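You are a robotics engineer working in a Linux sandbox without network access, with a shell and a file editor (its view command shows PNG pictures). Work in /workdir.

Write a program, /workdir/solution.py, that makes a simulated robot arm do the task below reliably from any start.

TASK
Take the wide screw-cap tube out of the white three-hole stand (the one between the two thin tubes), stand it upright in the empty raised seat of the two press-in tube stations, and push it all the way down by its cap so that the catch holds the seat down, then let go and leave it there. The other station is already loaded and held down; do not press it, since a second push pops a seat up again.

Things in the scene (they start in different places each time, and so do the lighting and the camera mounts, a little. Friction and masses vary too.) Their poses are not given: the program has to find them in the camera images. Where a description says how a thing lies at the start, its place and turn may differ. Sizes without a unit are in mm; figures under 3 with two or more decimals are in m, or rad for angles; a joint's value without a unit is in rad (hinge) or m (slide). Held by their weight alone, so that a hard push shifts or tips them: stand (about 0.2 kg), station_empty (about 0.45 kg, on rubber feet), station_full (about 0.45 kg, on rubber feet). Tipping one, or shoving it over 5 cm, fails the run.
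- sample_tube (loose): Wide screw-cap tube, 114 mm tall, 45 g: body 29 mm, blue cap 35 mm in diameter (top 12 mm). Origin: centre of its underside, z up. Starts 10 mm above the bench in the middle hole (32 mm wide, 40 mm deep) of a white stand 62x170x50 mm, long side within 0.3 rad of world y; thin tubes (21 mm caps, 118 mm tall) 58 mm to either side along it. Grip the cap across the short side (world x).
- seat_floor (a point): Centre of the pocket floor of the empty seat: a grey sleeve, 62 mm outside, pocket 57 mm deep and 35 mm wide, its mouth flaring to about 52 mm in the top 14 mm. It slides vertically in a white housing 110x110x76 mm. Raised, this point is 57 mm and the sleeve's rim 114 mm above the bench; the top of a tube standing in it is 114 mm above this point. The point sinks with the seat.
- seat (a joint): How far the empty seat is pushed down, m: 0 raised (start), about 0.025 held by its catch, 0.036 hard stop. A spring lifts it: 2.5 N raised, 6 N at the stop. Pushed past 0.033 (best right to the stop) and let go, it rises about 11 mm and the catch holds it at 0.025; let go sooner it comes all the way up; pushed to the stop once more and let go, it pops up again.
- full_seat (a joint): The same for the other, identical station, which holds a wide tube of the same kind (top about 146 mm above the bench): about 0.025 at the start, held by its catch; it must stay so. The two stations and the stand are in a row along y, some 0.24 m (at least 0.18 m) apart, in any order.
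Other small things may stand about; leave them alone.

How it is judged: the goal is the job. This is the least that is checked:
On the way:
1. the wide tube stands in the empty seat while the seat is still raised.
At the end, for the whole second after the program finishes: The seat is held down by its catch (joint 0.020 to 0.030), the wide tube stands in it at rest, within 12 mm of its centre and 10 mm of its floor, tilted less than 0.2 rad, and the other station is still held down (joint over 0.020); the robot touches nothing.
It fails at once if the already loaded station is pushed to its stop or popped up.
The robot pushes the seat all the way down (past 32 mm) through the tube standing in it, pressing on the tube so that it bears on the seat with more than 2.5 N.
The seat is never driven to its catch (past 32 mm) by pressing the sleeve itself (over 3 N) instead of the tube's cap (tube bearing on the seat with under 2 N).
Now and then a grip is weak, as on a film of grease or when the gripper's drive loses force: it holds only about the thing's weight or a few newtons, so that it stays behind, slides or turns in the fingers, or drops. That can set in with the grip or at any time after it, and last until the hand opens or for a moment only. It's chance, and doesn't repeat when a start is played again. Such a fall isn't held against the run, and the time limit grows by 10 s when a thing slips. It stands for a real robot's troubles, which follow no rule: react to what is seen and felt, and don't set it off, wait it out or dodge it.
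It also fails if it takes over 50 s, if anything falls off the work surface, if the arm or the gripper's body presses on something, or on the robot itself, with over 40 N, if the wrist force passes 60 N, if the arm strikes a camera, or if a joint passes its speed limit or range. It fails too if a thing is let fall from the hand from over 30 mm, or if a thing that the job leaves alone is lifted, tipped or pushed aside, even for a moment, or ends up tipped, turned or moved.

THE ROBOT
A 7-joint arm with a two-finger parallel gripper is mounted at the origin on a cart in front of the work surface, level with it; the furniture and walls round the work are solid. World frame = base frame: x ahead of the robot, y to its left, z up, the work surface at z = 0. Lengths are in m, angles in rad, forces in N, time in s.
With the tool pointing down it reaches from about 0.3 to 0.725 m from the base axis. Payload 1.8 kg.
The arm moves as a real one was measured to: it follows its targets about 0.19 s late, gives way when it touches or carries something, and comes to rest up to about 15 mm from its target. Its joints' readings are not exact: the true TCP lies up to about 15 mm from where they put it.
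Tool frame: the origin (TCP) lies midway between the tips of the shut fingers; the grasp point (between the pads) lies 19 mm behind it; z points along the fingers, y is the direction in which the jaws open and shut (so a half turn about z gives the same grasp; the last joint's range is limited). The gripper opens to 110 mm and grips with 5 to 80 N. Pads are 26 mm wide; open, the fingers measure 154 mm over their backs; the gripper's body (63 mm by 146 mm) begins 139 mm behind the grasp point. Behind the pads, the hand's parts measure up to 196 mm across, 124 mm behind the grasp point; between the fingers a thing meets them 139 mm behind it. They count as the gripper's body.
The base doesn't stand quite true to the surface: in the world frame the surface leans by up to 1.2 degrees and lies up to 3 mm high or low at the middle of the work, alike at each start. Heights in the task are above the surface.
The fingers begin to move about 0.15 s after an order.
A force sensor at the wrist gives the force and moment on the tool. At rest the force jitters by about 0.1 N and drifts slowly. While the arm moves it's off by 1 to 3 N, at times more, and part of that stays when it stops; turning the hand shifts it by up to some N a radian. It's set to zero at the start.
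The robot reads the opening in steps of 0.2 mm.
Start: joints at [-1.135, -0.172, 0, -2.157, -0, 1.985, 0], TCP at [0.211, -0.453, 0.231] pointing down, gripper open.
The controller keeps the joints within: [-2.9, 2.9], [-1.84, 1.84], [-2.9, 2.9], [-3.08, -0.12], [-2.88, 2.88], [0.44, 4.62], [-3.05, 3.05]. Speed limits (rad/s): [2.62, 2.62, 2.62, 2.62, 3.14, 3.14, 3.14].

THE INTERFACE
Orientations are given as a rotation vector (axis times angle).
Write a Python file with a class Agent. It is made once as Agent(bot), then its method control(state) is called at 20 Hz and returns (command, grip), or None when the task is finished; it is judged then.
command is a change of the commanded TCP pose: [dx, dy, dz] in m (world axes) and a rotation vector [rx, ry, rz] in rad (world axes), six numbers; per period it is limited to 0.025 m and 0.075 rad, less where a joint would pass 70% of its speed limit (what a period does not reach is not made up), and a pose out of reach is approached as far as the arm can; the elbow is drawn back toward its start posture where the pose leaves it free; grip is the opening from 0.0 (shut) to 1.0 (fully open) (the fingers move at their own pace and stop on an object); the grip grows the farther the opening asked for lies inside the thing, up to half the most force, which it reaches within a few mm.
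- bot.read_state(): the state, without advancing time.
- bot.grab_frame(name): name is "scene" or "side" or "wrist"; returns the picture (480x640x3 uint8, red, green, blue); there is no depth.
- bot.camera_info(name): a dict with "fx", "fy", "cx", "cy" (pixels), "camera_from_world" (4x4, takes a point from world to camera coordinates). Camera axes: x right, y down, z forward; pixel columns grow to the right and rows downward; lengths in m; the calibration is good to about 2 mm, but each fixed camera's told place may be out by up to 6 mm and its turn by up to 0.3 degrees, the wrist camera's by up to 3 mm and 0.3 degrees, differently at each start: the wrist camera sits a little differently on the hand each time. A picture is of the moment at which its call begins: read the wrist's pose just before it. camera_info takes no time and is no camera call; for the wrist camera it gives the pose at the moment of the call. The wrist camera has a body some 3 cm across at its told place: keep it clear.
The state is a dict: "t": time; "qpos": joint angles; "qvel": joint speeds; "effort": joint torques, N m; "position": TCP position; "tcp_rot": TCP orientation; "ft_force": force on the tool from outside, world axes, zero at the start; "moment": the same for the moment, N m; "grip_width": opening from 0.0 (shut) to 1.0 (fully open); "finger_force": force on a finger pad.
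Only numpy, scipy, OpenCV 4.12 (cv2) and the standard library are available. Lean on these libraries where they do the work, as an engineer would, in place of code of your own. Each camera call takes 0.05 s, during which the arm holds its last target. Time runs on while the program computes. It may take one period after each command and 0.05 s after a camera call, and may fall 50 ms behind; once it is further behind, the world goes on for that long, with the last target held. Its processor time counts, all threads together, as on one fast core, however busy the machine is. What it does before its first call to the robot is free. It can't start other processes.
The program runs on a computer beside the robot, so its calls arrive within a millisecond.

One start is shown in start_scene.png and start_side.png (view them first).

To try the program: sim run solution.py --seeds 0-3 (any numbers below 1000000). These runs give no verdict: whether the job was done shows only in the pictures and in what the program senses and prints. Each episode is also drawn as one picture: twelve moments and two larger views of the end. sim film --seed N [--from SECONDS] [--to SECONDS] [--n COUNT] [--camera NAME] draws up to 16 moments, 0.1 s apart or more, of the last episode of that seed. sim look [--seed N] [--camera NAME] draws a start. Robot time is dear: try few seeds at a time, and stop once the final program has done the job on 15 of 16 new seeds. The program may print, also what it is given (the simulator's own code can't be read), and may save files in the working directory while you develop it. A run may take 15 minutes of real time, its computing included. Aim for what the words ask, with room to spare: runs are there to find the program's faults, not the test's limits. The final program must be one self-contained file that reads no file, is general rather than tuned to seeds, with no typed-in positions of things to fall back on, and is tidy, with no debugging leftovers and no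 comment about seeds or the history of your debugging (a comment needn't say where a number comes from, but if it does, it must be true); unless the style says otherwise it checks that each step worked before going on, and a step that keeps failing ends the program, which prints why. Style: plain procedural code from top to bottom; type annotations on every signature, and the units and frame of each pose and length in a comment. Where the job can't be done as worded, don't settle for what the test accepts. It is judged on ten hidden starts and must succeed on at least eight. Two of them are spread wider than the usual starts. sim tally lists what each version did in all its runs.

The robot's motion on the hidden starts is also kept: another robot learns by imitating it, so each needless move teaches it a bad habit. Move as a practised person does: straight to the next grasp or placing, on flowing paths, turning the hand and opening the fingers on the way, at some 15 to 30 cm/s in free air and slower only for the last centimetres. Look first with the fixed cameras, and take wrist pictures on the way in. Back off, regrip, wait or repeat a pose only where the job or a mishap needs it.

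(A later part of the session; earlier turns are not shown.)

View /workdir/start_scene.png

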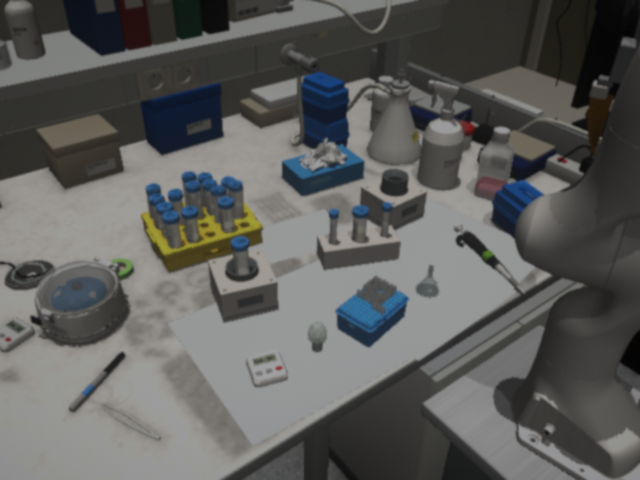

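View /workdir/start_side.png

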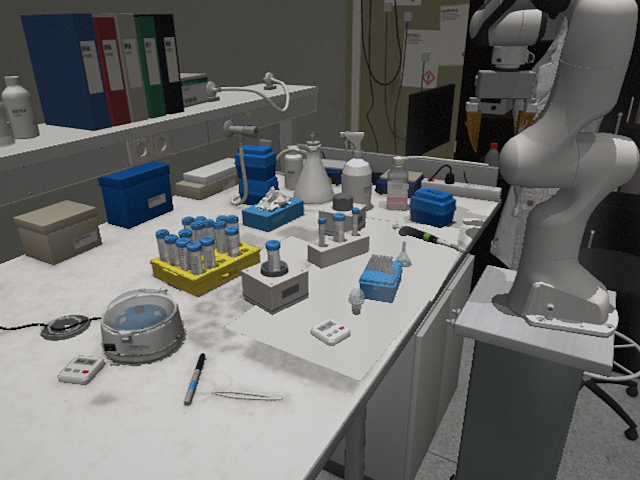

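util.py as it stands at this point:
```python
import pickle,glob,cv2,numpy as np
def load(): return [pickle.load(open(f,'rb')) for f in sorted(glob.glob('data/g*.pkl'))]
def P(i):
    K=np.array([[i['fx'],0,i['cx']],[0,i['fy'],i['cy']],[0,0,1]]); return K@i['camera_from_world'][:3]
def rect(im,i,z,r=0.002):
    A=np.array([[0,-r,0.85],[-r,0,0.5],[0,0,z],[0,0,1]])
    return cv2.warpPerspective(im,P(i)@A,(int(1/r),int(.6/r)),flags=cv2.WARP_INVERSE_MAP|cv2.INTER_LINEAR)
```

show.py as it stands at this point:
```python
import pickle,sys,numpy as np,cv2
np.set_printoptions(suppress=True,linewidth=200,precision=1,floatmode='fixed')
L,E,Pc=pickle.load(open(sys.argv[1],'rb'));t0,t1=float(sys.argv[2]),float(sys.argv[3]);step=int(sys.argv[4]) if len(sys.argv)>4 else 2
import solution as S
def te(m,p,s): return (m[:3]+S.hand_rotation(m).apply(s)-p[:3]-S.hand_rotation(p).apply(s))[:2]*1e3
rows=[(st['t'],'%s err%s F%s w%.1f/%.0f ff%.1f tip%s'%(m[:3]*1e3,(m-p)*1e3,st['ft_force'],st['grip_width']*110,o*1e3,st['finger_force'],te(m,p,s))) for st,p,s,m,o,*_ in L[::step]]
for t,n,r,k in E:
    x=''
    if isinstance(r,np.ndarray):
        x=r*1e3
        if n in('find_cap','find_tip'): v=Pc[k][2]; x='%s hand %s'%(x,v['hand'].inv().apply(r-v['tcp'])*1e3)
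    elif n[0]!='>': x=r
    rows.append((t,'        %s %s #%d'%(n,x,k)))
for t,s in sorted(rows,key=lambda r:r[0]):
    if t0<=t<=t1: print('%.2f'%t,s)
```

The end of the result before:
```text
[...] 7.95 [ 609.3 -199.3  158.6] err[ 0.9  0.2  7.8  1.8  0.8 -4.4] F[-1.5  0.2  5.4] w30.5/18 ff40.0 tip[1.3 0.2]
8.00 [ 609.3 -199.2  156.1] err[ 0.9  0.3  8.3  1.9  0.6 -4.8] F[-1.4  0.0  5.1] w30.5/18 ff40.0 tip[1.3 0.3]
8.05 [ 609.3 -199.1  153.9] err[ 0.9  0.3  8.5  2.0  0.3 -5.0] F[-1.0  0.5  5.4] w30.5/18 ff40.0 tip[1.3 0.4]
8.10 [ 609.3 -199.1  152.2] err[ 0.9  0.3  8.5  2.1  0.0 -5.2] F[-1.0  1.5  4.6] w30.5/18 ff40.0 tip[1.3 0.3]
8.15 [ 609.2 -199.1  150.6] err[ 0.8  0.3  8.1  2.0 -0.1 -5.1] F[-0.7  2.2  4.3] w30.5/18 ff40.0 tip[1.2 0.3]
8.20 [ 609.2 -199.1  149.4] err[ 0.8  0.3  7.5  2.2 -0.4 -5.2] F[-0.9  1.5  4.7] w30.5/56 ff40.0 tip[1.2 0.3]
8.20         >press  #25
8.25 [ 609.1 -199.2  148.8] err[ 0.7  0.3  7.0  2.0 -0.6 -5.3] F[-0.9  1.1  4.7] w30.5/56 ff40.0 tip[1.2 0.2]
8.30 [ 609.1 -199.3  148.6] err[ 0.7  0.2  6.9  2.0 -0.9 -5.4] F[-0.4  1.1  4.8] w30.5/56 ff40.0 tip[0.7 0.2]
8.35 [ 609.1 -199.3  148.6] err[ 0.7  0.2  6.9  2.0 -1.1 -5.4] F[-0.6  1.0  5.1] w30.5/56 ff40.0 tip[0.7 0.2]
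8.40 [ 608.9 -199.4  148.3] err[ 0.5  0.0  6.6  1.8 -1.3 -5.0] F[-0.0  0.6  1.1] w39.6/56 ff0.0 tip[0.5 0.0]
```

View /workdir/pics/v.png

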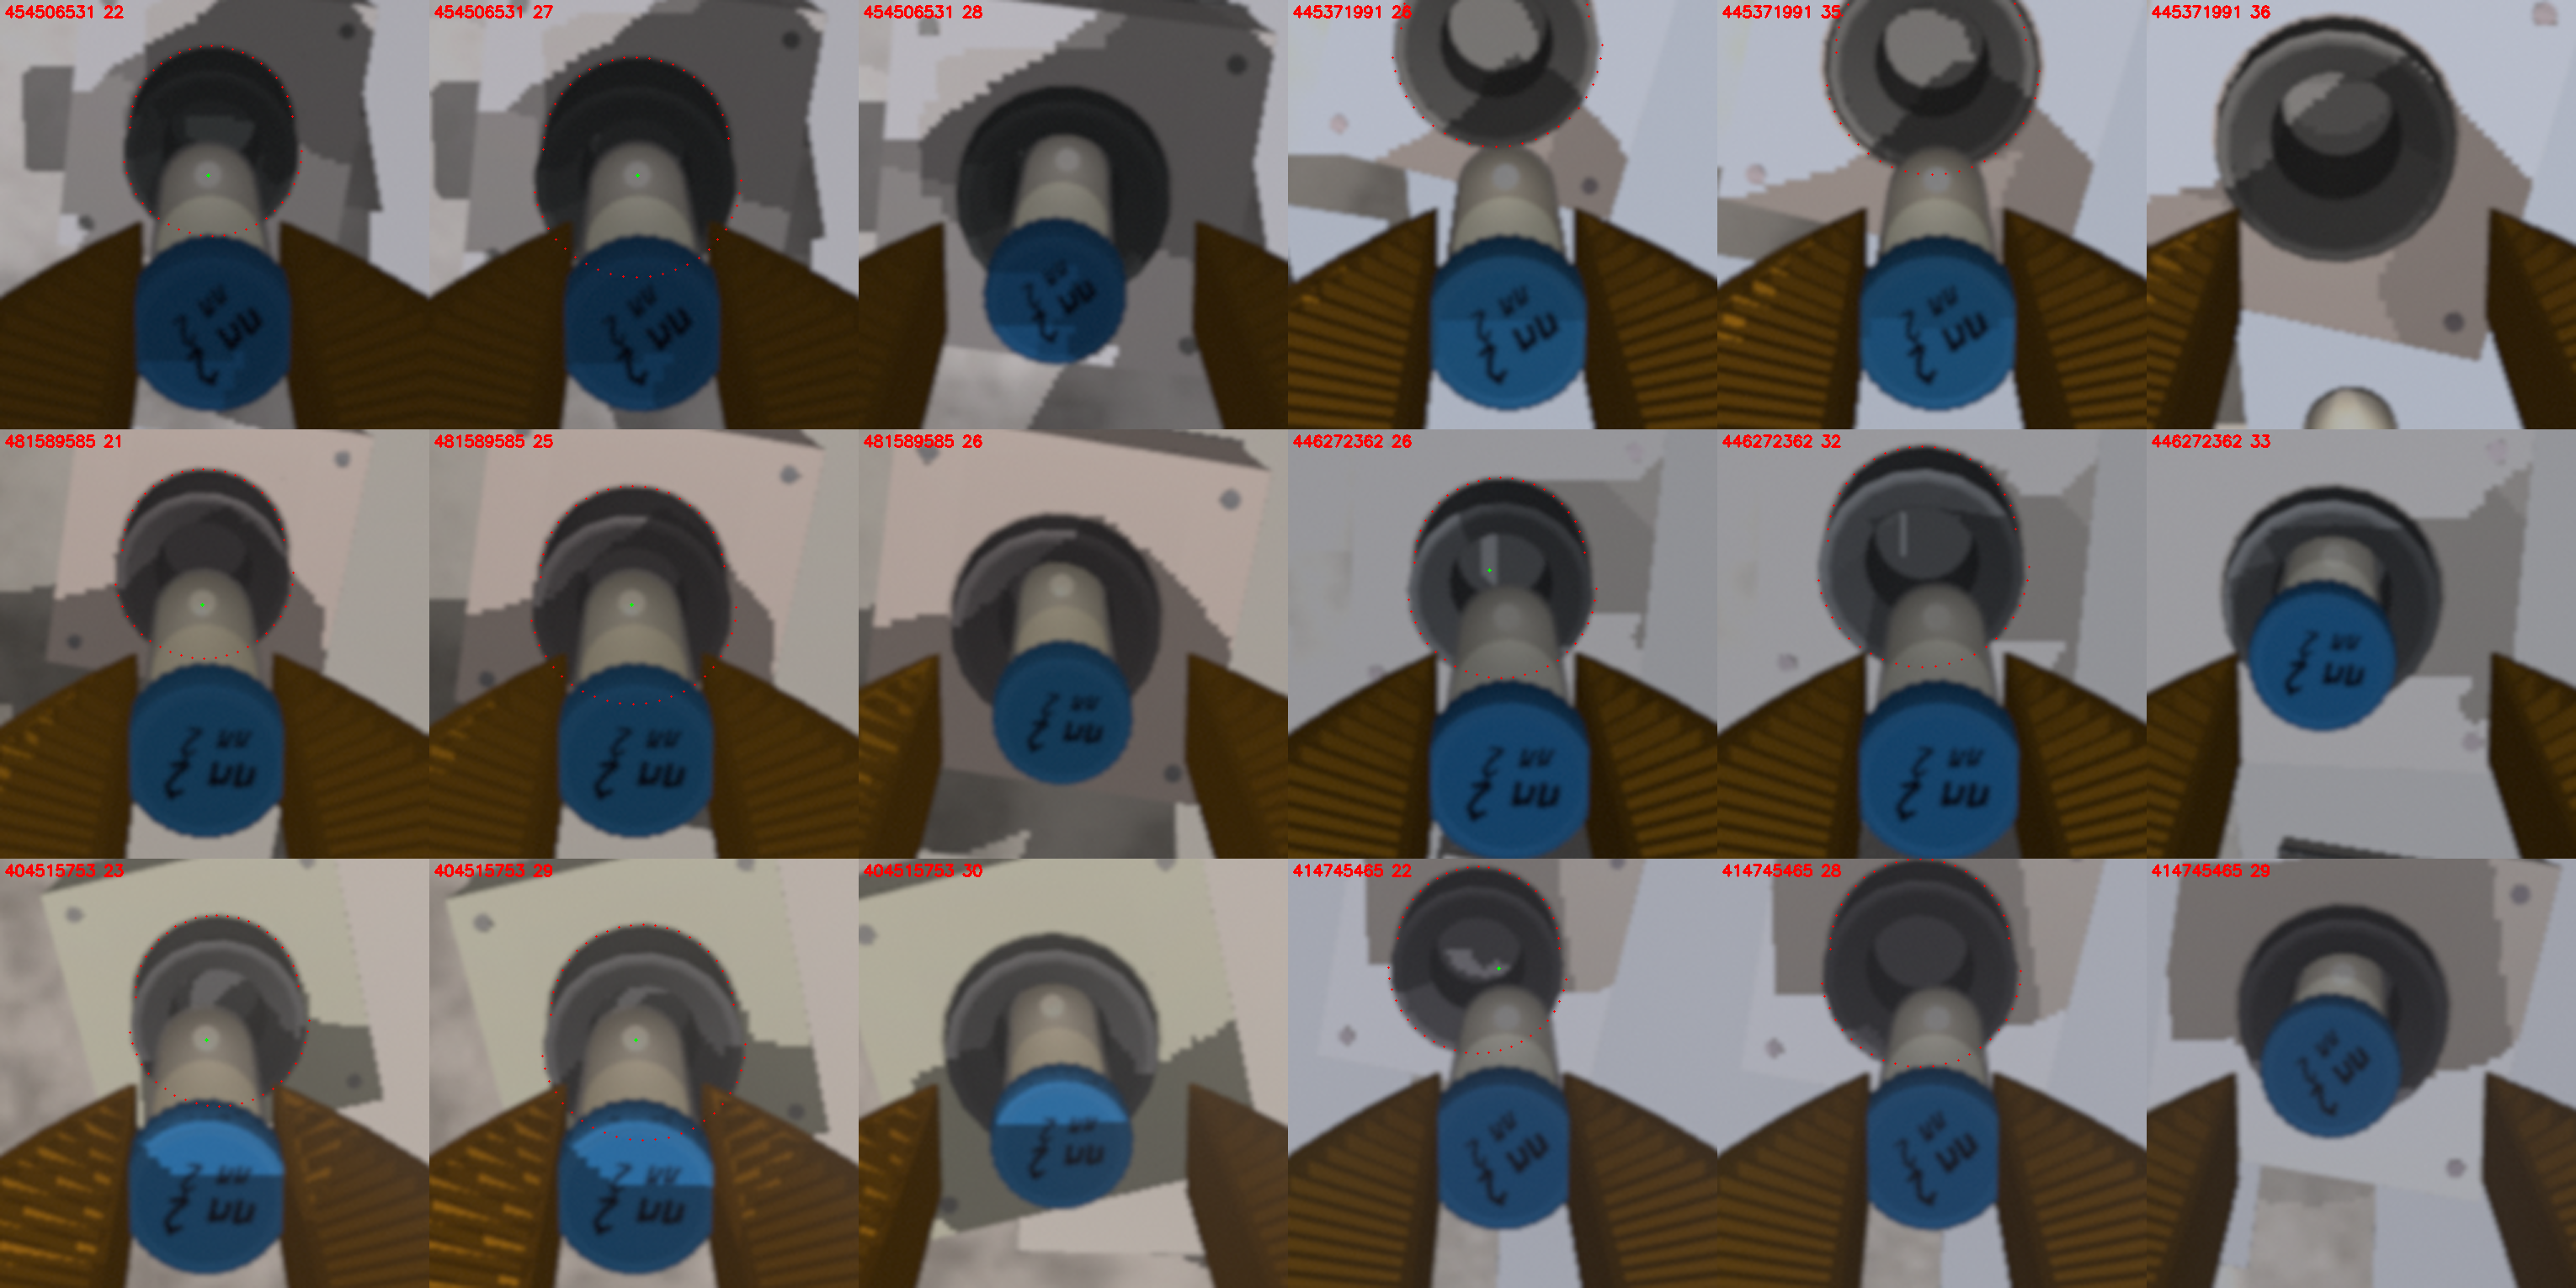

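```bash
cd /workdir; cat > ov.py <<'E'
import pickle,glob,numpy as np,cv2,solution as S
from util import P
from scipy.spatial.transform import Rotation as R
def draw(v,seat):
    c=S.project(v,seat-[0,0,.015]).round().astype(int)-62
    im=v.image[c[1]:c[1]+124,c[0]:c[0]+124,::-1];im=(255*np.clip(im/170.,0,1)**.6).astype(np.uint8);im=cv2.resize(im,None,fx=5,fy=5,interpolation=cv2.INTER_CUBIC)
    for r,z,col in((.031,0,(0,0,255)),(.0315,-.038,(255,0,0)),(.0175,-.014,(0,255,0)),(.0175,-.057,(0,255,255))):
        for p in S.project(v,seat+S.ring(r,z,np.arange(32)*np.pi/16)): cv2.circle(im,tuple(((p-c+.5)*5).astype(int)),2,col,-1)
    return im
ims=[]
for f,s in zip(sorted(glob.glob('data/p*.pkl'))[1:],[(.488,.034),(.486,-.02)]):
    w=[p for p in pickle.load(open(f,'rb'))[1] if p[0]=='wrist'];n,st,i,im=w[-4]
    v=S.View(im,P(i),np.linalg.inv(i['camera_from_world'])[:3,3],st['position'],R.from_rotvec(st['tcp_rot']))
    seat=S.find_sleeve(v,np.r_[s,.114],np.r_[s[0]+.1,s[1],.25]);print(seat);ims.append(draw(v,seat))
for f,j in(('481589585',-1),('404515753',-1),('446272362',-1),('414745465',-1)):
    L,E,Pc=pickle.load(open('runs/%s.pkl'%f,'rb'));e=[e for e in E if e[1]=='find_sleeve' and e[2] is not None][j];print(e);ims.append(draw(S.View(**Pc[e[3]][2]),e[2]))
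cv2.imwrite('pics/v.png',np.vstack([np.hstack(ims[:3]),np.hstack(ims[3:])]))
E
python3 ov.py; python3 show.py runs/414745465.pkl 3.6 6.6 2 | cut -c1-120
```

View /workdir/pics/v.png

```text
[0.48900358 0.03566474 0.11285075]
[ 0.48649547 -0.01830132  0.11553496]
(7.3, 'find_sleeve', array([ 0.60861293, -0.20036741,  0.1160213 ]), 25)
(8.0833, 'find_sleeve', array([0.56533552, 0.29232792, 0.11206398]), 29)
(9.4417, 'find_sleeve', array([ 0.52123931, -0.17976866,  0.11576488]), 32)
(7.2167, 'find_sleeve', array([0.57592526, 0.06486453, 0.11364373]), 28)
3.67 [ 576.3 -133.3   93.4] err[-0.1 -0.2 -3.7 -2.8  1.7  6.3] F[ 0.3  0.5 -0.2] w41.0/18 ff0.0 tip[-0.1 -0.2]
3.77 [ 576.7 -134.0   93.2] err[ 0.3 -0.8 -3.9 -3.1 -0.7  5.5] F[-0.2  0.9  2.6] w30.5/18 ff40.0 tip[-0.1 -0.9]
3.77         >carry  #9
3.87 [ 576.8 -134.3   93.3] err[ 0.4 -1.2 -3.8 -2.7 -2.9  5.7] F[0.5 0.6 0.1] w28.6/18 ff30.0 tip[-0.0 -1.4]
3.97 [ 577.0 -133.8   93.7] err[ 0.6 -0.7 -3.5 -4.5 -2.2  5.3] F[ 0.1  0.0 -0.9] w32.9/18 ff2.3 tip[ 0.2 -0.9]
4.02         find_cap [ 576.6 -131.4  124.7] hand [ -2.4   0.3 -31.0] #10
4.02         find_tip None #10
4.12 [ 577.6 -132.5   97.6] err[ 1.2  0.6 -1.5 -6.3  1.7  2.5] F[ 0.4  0.3 -1.2] w33.1/18 ff2.0 tip[1.0 0.7]
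4.22 [ 577.5 -132.5  103.2] err[ 1.1  0.6 -1.8 -5.1  3.5  2.5] F[ 1.2  0.1 -0.9] w33.1/18 ff2.0 tip[0.9 0.9]
4.27         find_cap [ 577.2 -131.3  124.8] hand [ -1.3   0.3 -21.7] #11
4.27         find_tip None #11
4.37 [ 577.8 -133.6  117.4] err[ 1.4 -0.5 -2.7 -4.4  3.1  1.4] F[ 0.3  0.8 -1.7] w27.7/18 ff40.4 tip[ 1.2 -0.2]
4.47 [ 577.5 -133.9  129.6] err[ 1.1 -0.8 -2.5 -4.2  2.9  2.2] F[-0.3  0.6 -1.6] w27.7/18 ff40.4 tip[ 0.9 -0.6]
4.52         find_cap [ 577.2 -132.9  148.5] hand [ -1.1   0.2 -18.9] #12
4.52         find_tip None #12
4.62 [ 577.7 -134.3  154.4] err[ 1.3 -1.2 -2.6 -4.0  1.1  1.1] F[ 0.9  0.9 -1.8] w27.7/18 ff40.4 tip[ 1.2 -1.1]
4.72 [ 577.0 -134.1  175.4] err[ 0.6 -1.0 -4.2 -4.0  1.0  3.6] F[ 1.4  0.0 -2.8] w27.7/18 ff40.4 tip[ 0.3 -0.9]
4.77         find_cap [ 576.8 -132.9  193.7] hand [ -1.3   0.2 -18.3] #13
4.77         find_tip [ 583.9 -144.9   82.8] hand [11.5 -6.2 92.6] #13
4.87 [ 577.5 -133.8  215.1] err[ 1.2 -0.9 -2.8 -7.0 -2.2 -0.2] F[2.1 1.9 2.7] w27.7/18 ff40.4 tip[ 1.2 -1.0]
4.97 [ 576.3 -129.6  238.0] err[ 0.1 -0.3 -0.3 -5.9 -3.4 -2.7] F[-0.7 -0.3  0.8] w27.7/18 ff40.4 tip[ 0.3 -0.6]
5.02         find_cap [ 576.0 -128.5  256.3] hand [ -1.1   0.2 -18.3] #14
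5.02         find_tip [ 579.7 -152.9  146.1] hand [23.2 -1.0 91.9] #14
5.12 [ 576.8 -112.5  258.2] err[  1.4  -4.1   6.1  -2.2  -8.4 -16.5] F[-0.1 -1.4  0.2] w27.7/18 ff40.4 tip[ 3.0 -4.8]
5.22 [578.7 -91.7 261.8] err[  4.2  -7.2   8.6  -2.3  -8.0 -21.8] F[ 1.8 -1.5 -0.1] w27.7/18 ff40.4 tip[ 6.2 -7.8]
5.27         find_cap [578.1 -90.6 280.5] hand [ -0.9   0.1 -18.8] #15
5.27         find_tip None #15
5.37 [577.3 -47.8 257.7] err[  4.5  -3.7   4.6   5.5  -4.1 -12.5] F[-2.1  1.4 -0.3] w27.7/18 ff40.4 tip[ 5.7 -4.0]
5.42         find_cap [576.9 -46.7 276.6] hand [ -1.0   0.2 -18.8] #16
5.42         find_tip None #16
5.42         find_sleeve None #16
5.52 [573.7  -4.9 253.2] err[ 2.5 -1.3  0.1  9.0 -1.8 -2.4] F[ 0.8  1.3 -2.5] w27.7/18 ff40.4 tip[ 2.8 -1.4]
5.57         find_cap [573.4  -4.2 273.1] hand [ -0.7   0.2 -19.9] #17
5.57         find_tip None #17
5.57         find_sleeve None #17
5.67 [570.5  34.5 252.0] err[ 0.8 -0.8 -1.1 10.5 -1.4  0.6] F[0.9 0.4 0.3] w27.7/18 ff40.4 tip[ 0.9 -0.9]
5.72         find_cap [570.4  35.7 270.2] hand [ -1.2   0.1 -18.2] #18
5.72         find_tip None #18
5.72         find_sleeve [573.9  62.8 116.8] #18
5.82 [568.0  63.2 252.5] err[-0.4 -3.7 -0.6 14.6 -1.1 -0.3] F[-0.4  1.0  0.8] w27.7/18 ff40.4 tip[-0.2 -3.8]
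5.87         find_cap [568.0  64.3 270.8] hand [ -1.1   0.1 -18.3] #19
5.87         find_tip None #19
5.87         find_sleeve [574.8  62.6 118.1] #19
5.97 [565.9  73.0 253.0] err[-7.0 -1.3 -0.1  9.2 -2.9  3.9] F[-0.1  0.5 -0.9] w27.7/18 ff40.4 tip[-7.2 -1.5]
6.02         find_cap [565.9  74.1 271.4] hand [ -1.1   0.1 -18.4] #20
6.02         find_tip None #20
6.02         find_sleeve [575.2  62.9 117.8] #20
6.12 [568.5  73.9 253.7] err[-5.4 -0.2  0.9  5.0 -4.0  2.2] F[ 0.7  0.5 -0.2] w27.7/18 ff40.4 tip[-5.5 -0.5]
6.17         find_cap [568.4  75.1 272.1] hand [ -1.1   0.1 -18.4] #21
6.17         find_tip [576.3  55.5 160.1] hand [18.1 -7.9 93.6] #21
6.17         find_sleeve [575.4  63.0 115.1] #21
6.27 [569.5  72.6 250.5] err[-4.7 -1.8  0.8  2.3 -4.5  4.8] F[-0.1 -0.0 -0.0] w27.7/18 ff40.4 tip[-5.2 -2.2]
6.32         find_cap [569.5  73.8 268.9] hand [ -1.1   0.1 -18.4] #22
6.32         find_tip [568.6  55.2 156.5] hand [16.9  0.5 94.2] #22
6.32         find_sleeve [575.4  62.9 116.9] #22
6.42 [571.5  72.3 244.3] err[-3.0 -2.2  1.8  1.1 -3.8  5.4] F[ 0.7 -0.1 -0.3] w27.7/18 ff40.4 tip[-3.5 -2.5]
6.47         find_cap [571.5  73.6 262.4] hand [ -1.2   0.1 -18.1] #23
6.47         find_tip None #23
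6.47         find_sleeve [575.4  63.5 113.3] #23
6.57 [572.9  73.9 235.4] err[-1.6 -5.9  1.7  0.5 -3.0  6.0] F[ 0.6  0.8 -0.1] w27.7/18 ff40.4 tip[-2.1 -6.2]
```

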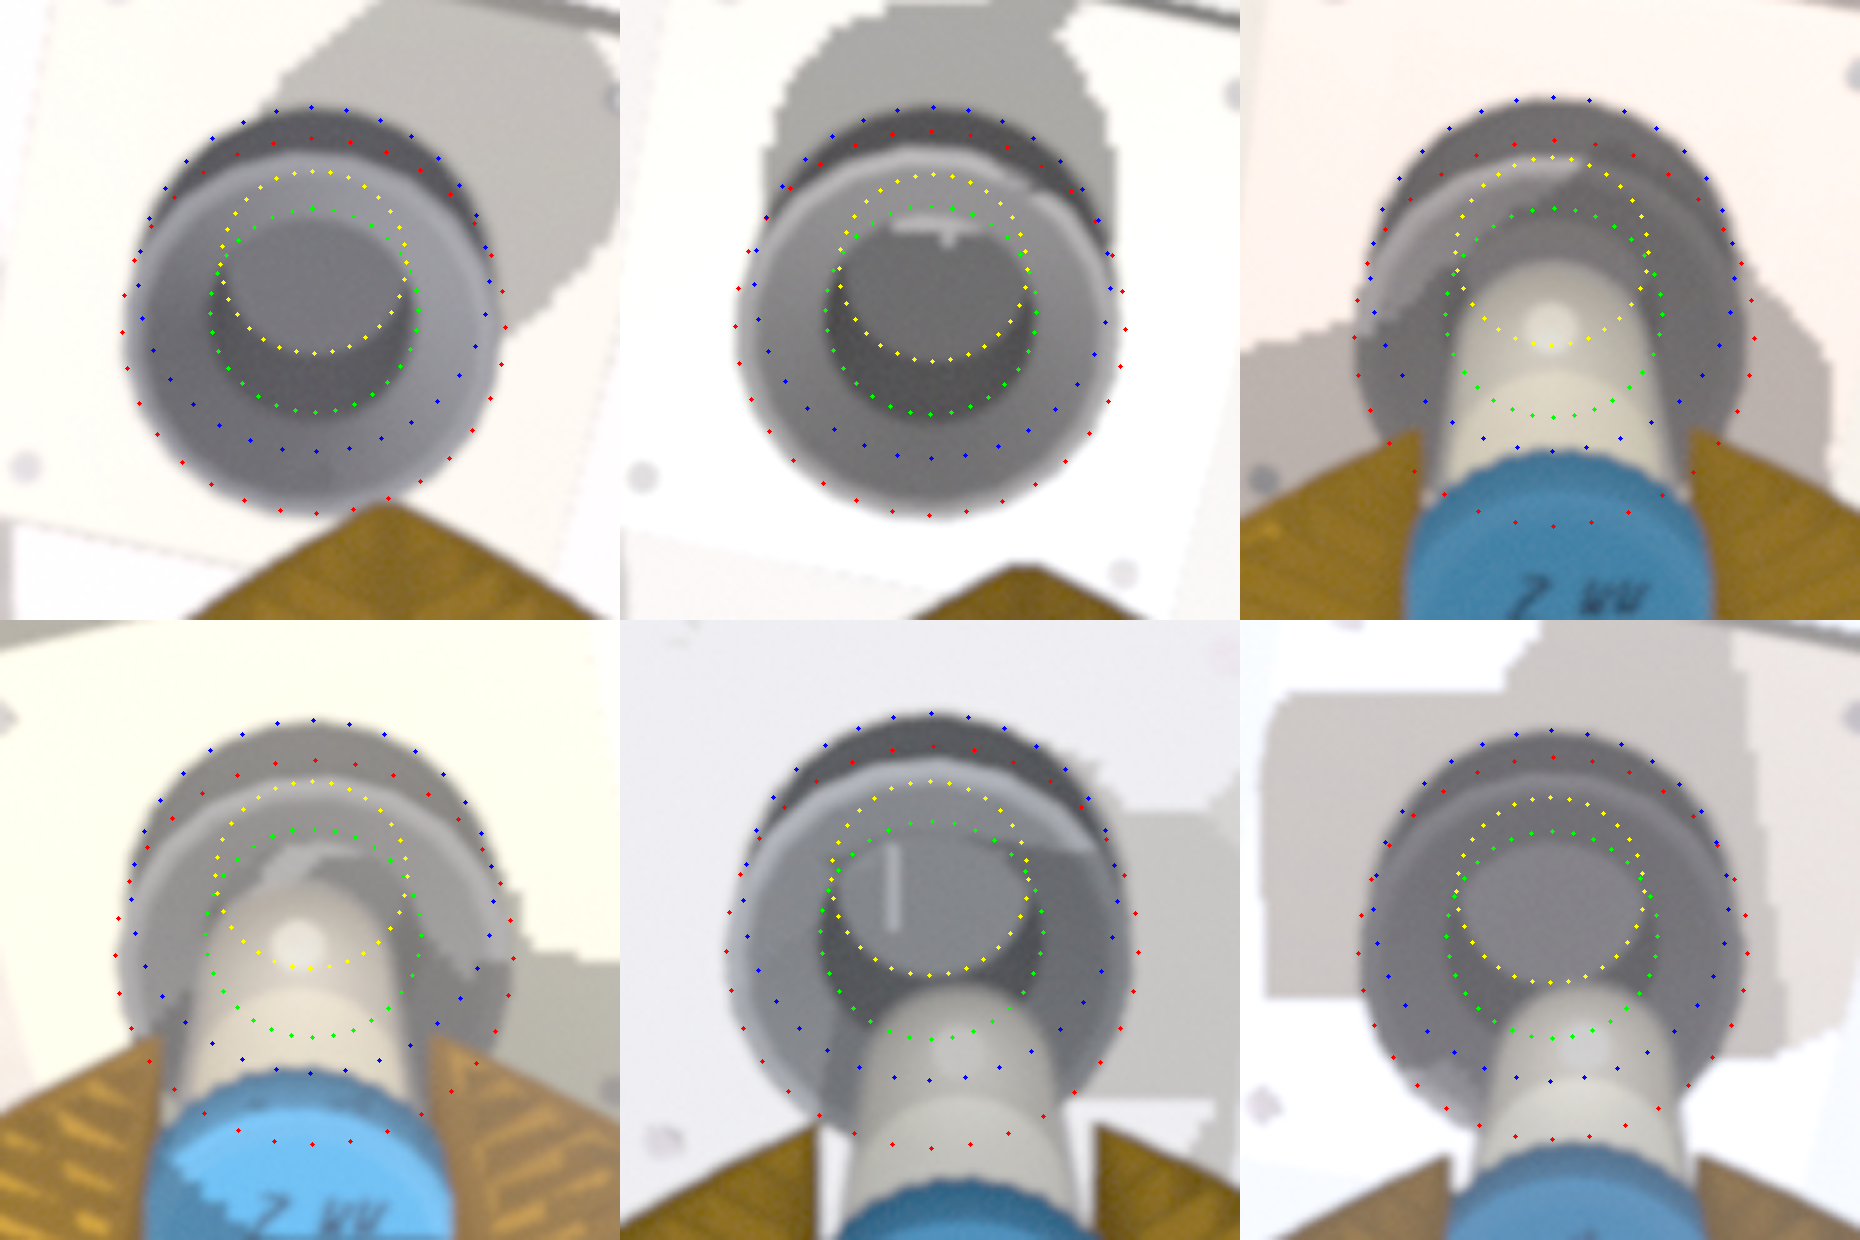

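```bash
cd /workdir; cat > lean.py <<'E'
import pickle,glob,numpy as np,cv2,solution as S
from scipy.optimize import least_squares
np.set_printoptions(suppress=True,linewidth=200,precision=1,floatmode='fixed')
def dotmap(view,cap):
    a,b=np.meshgrid(np.arange(-.012,.012,.0003),np.arange(-.006,.006,.0003))
    pl=cap+view.hand.apply(np.c_[a.ravel(),b.ravel(),np.sqrt(.114**2-a**2-b**2).ravel()]);px=S.project(view,pl).reshape(*a.shape,2)
    l=np.log(cv2.GaussianBlur(view.image[...,1].astype(np.float32),(0,0),0.7)+10)
    st=np.array([S.sample(l,px+3*o)-S.sample(l,px+6.5*o) for o in S.ring(1.,0,np.arange(12)*np.pi/6)[:,:2]])
    sc=st.mean(0)-1.0*st.std(0);return pl[sc.argmax()]-cap,sc.max()
for f in sorted(glob.glob('runs/[345]*.pkl')):
    L,E,Pc=pickle.load(open(f,'rb'));tc=[e[0] for e in E if e[1]=='>carry'][0];tp=[e[0] for e in E if e[1]=='>press'][0]
    def drift(n,t0,t1):
        A=[(Pc[k][2]['eye'],r) for t,m,r,k in E if m==n and r is not None and t0<t<t1 and np.linalg.norm((Pc[k][2]['tcp']-r)[:2])<.03]
        z=np.median([r[2] for e,r in A]);p=np.array([e+(r-e)*(z-e[2])/(r[2]-e[2]) for e,r in A]);h=np.array([e[2] for e,r in A])
        return -np.polyfit(h,p[:,:2],1)[0]*1e3,p[-1]*1e3
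    pre=[dotmap(S.View(**Pc[k][2]),r) for t,m,r,k in E if m=='find_cap' and r is not None and tc-1.3<t<tc]
    D=[dotmap(S.View(**Pc[k][2]),r) for t,m,r,k in E if m=='find_cap' and r is not None and tc<t<tp]
    d=np.array([x[0][:2] for x in D])/-.114*1e3
    print(f[5:14],'cap',*drift('find_cap',0,tc),'sl',*drift('find_sleeve',tc,tp),'dot pre',np.median([x[0][:2] for x in pre],0)/-.114*1e3,'held',np.median(d[:3],0),np.median(d[-5:],0),d[-5:].std(0),'%.3f'%np.median([x[1] for x in D]))
E
python3 lean.py
```

```text
340709536 cap [ 4.6 32.0] [575.2  23.1 123.4] sl [17.6 34.7] [ 442.1 -169.9  115.3] dot pre [10.4 24.6] held [11.0 18.0] [2.1 8.8] [1.1 0.5] 0.152
404204507 cap [10.7 38.0] [588.9 -46.6 121.9] sl [-16.3  27.9] [543.3 328.7 110.3] dot pre [15.6 19.8] held [12.2 14.8] [ 0.8 25.8] [1.2 1.5] 0.194
404515753 cap [16.5 31.2] [533.7  81.3 125.2] sl [-9.9 30.6] [565.3 292.1 112.8] dot pre [15.3 12.8] held [10.9 10.8] [ 6.2 21.9] [1.8 1.8] 0.127
414745465 cap [14.5 33.8] [ 576.4 -133.1  125.1] sl [24.4 33.1] [575.9  64.6 115.1] dot pre [18.8  9.1] held [21.5 22.3] [32.9 25.8] [0.4 0.5] 0.052
420550192 cap [11.2 34.1] [ 613.5 -153.0  123.7] sl [ 31.7 118.8] [487.7 -18.4 114.3] dot pre [22.8 25.8] held [15.1 25.4] [15.9 24.4] [0.8 0.3] 0.150
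445371991 cap [ 6.8 38.9] [634.5  42.0 122.4] sl [38.0 37.1] [ 524.2 -155.0  115.5] dot pre [17.0  5.3] held [12.1 16.5] [12.5  6.7] [0.6 2.5] 0.069
446272362 cap [-12.8  37.1] [571.4 257.4 121.6] sl [30.4 35.4] [ 521.2 -179.4  114.2] dot pre [ 12.7 -14.0] held [19.2  8.5] [20.5  4.1] [1.8 1.2] 0.060
454506531 cap [13.0 34.2] [522.0  13.4 123.0] sl [20.8 34.4] [ 639.5 -250.7  113.6] dot pre [14.7  1.8] held [ 8.0 11.3] [ 1.9 12.8] [0.5 1.5] 0.119
481589585 cap [12.4 37.2] [507.5  -1.0 123.9] sl [16.8 26.8] [ 608.6 -200.0  114.6] dot pre [13.0  8.2] held [1.3 5.3] [-4.8 11.5] [1.1 1.2] 0.138
491720650 cap [ 6.6 35.1] [612.1  54.4 122.0] sl [28.9 25.5] [ 543.3 -266.2  114.9] dot pre [32.4  5.5] held [11.6  9.9] [16.3 -3.4] [1.4 1.2] 0.088
506348910 cap [-24.2  18.7] [620.7 306.6 120.1] sl [22.7 42.2] [490.8  35.1 112.9] dot pre [ 3.1 16.7] held [10.0  4.0] [-1.4  9.7] [1.3 1.0] 0.104
512217954 cap [ 1.9 37.2] [553.5 107.6 122.6] sl [27.8 30.0] [ 491.1 -158.0  114.5] dot pre [12.8  8.8] held [ 6.5 13.5] [10.5 12.5] [1.1 1.4] 0.110
512409839 cap [10.4 31.0] [519.9   8.1 125.2] sl [16.1 36.1] [ 631.2 -249.4  117.3] dot pre [18.2 -1.3] held [10.7 14.4] [11.0 18.8] [0.6 0.4] 0.081
```

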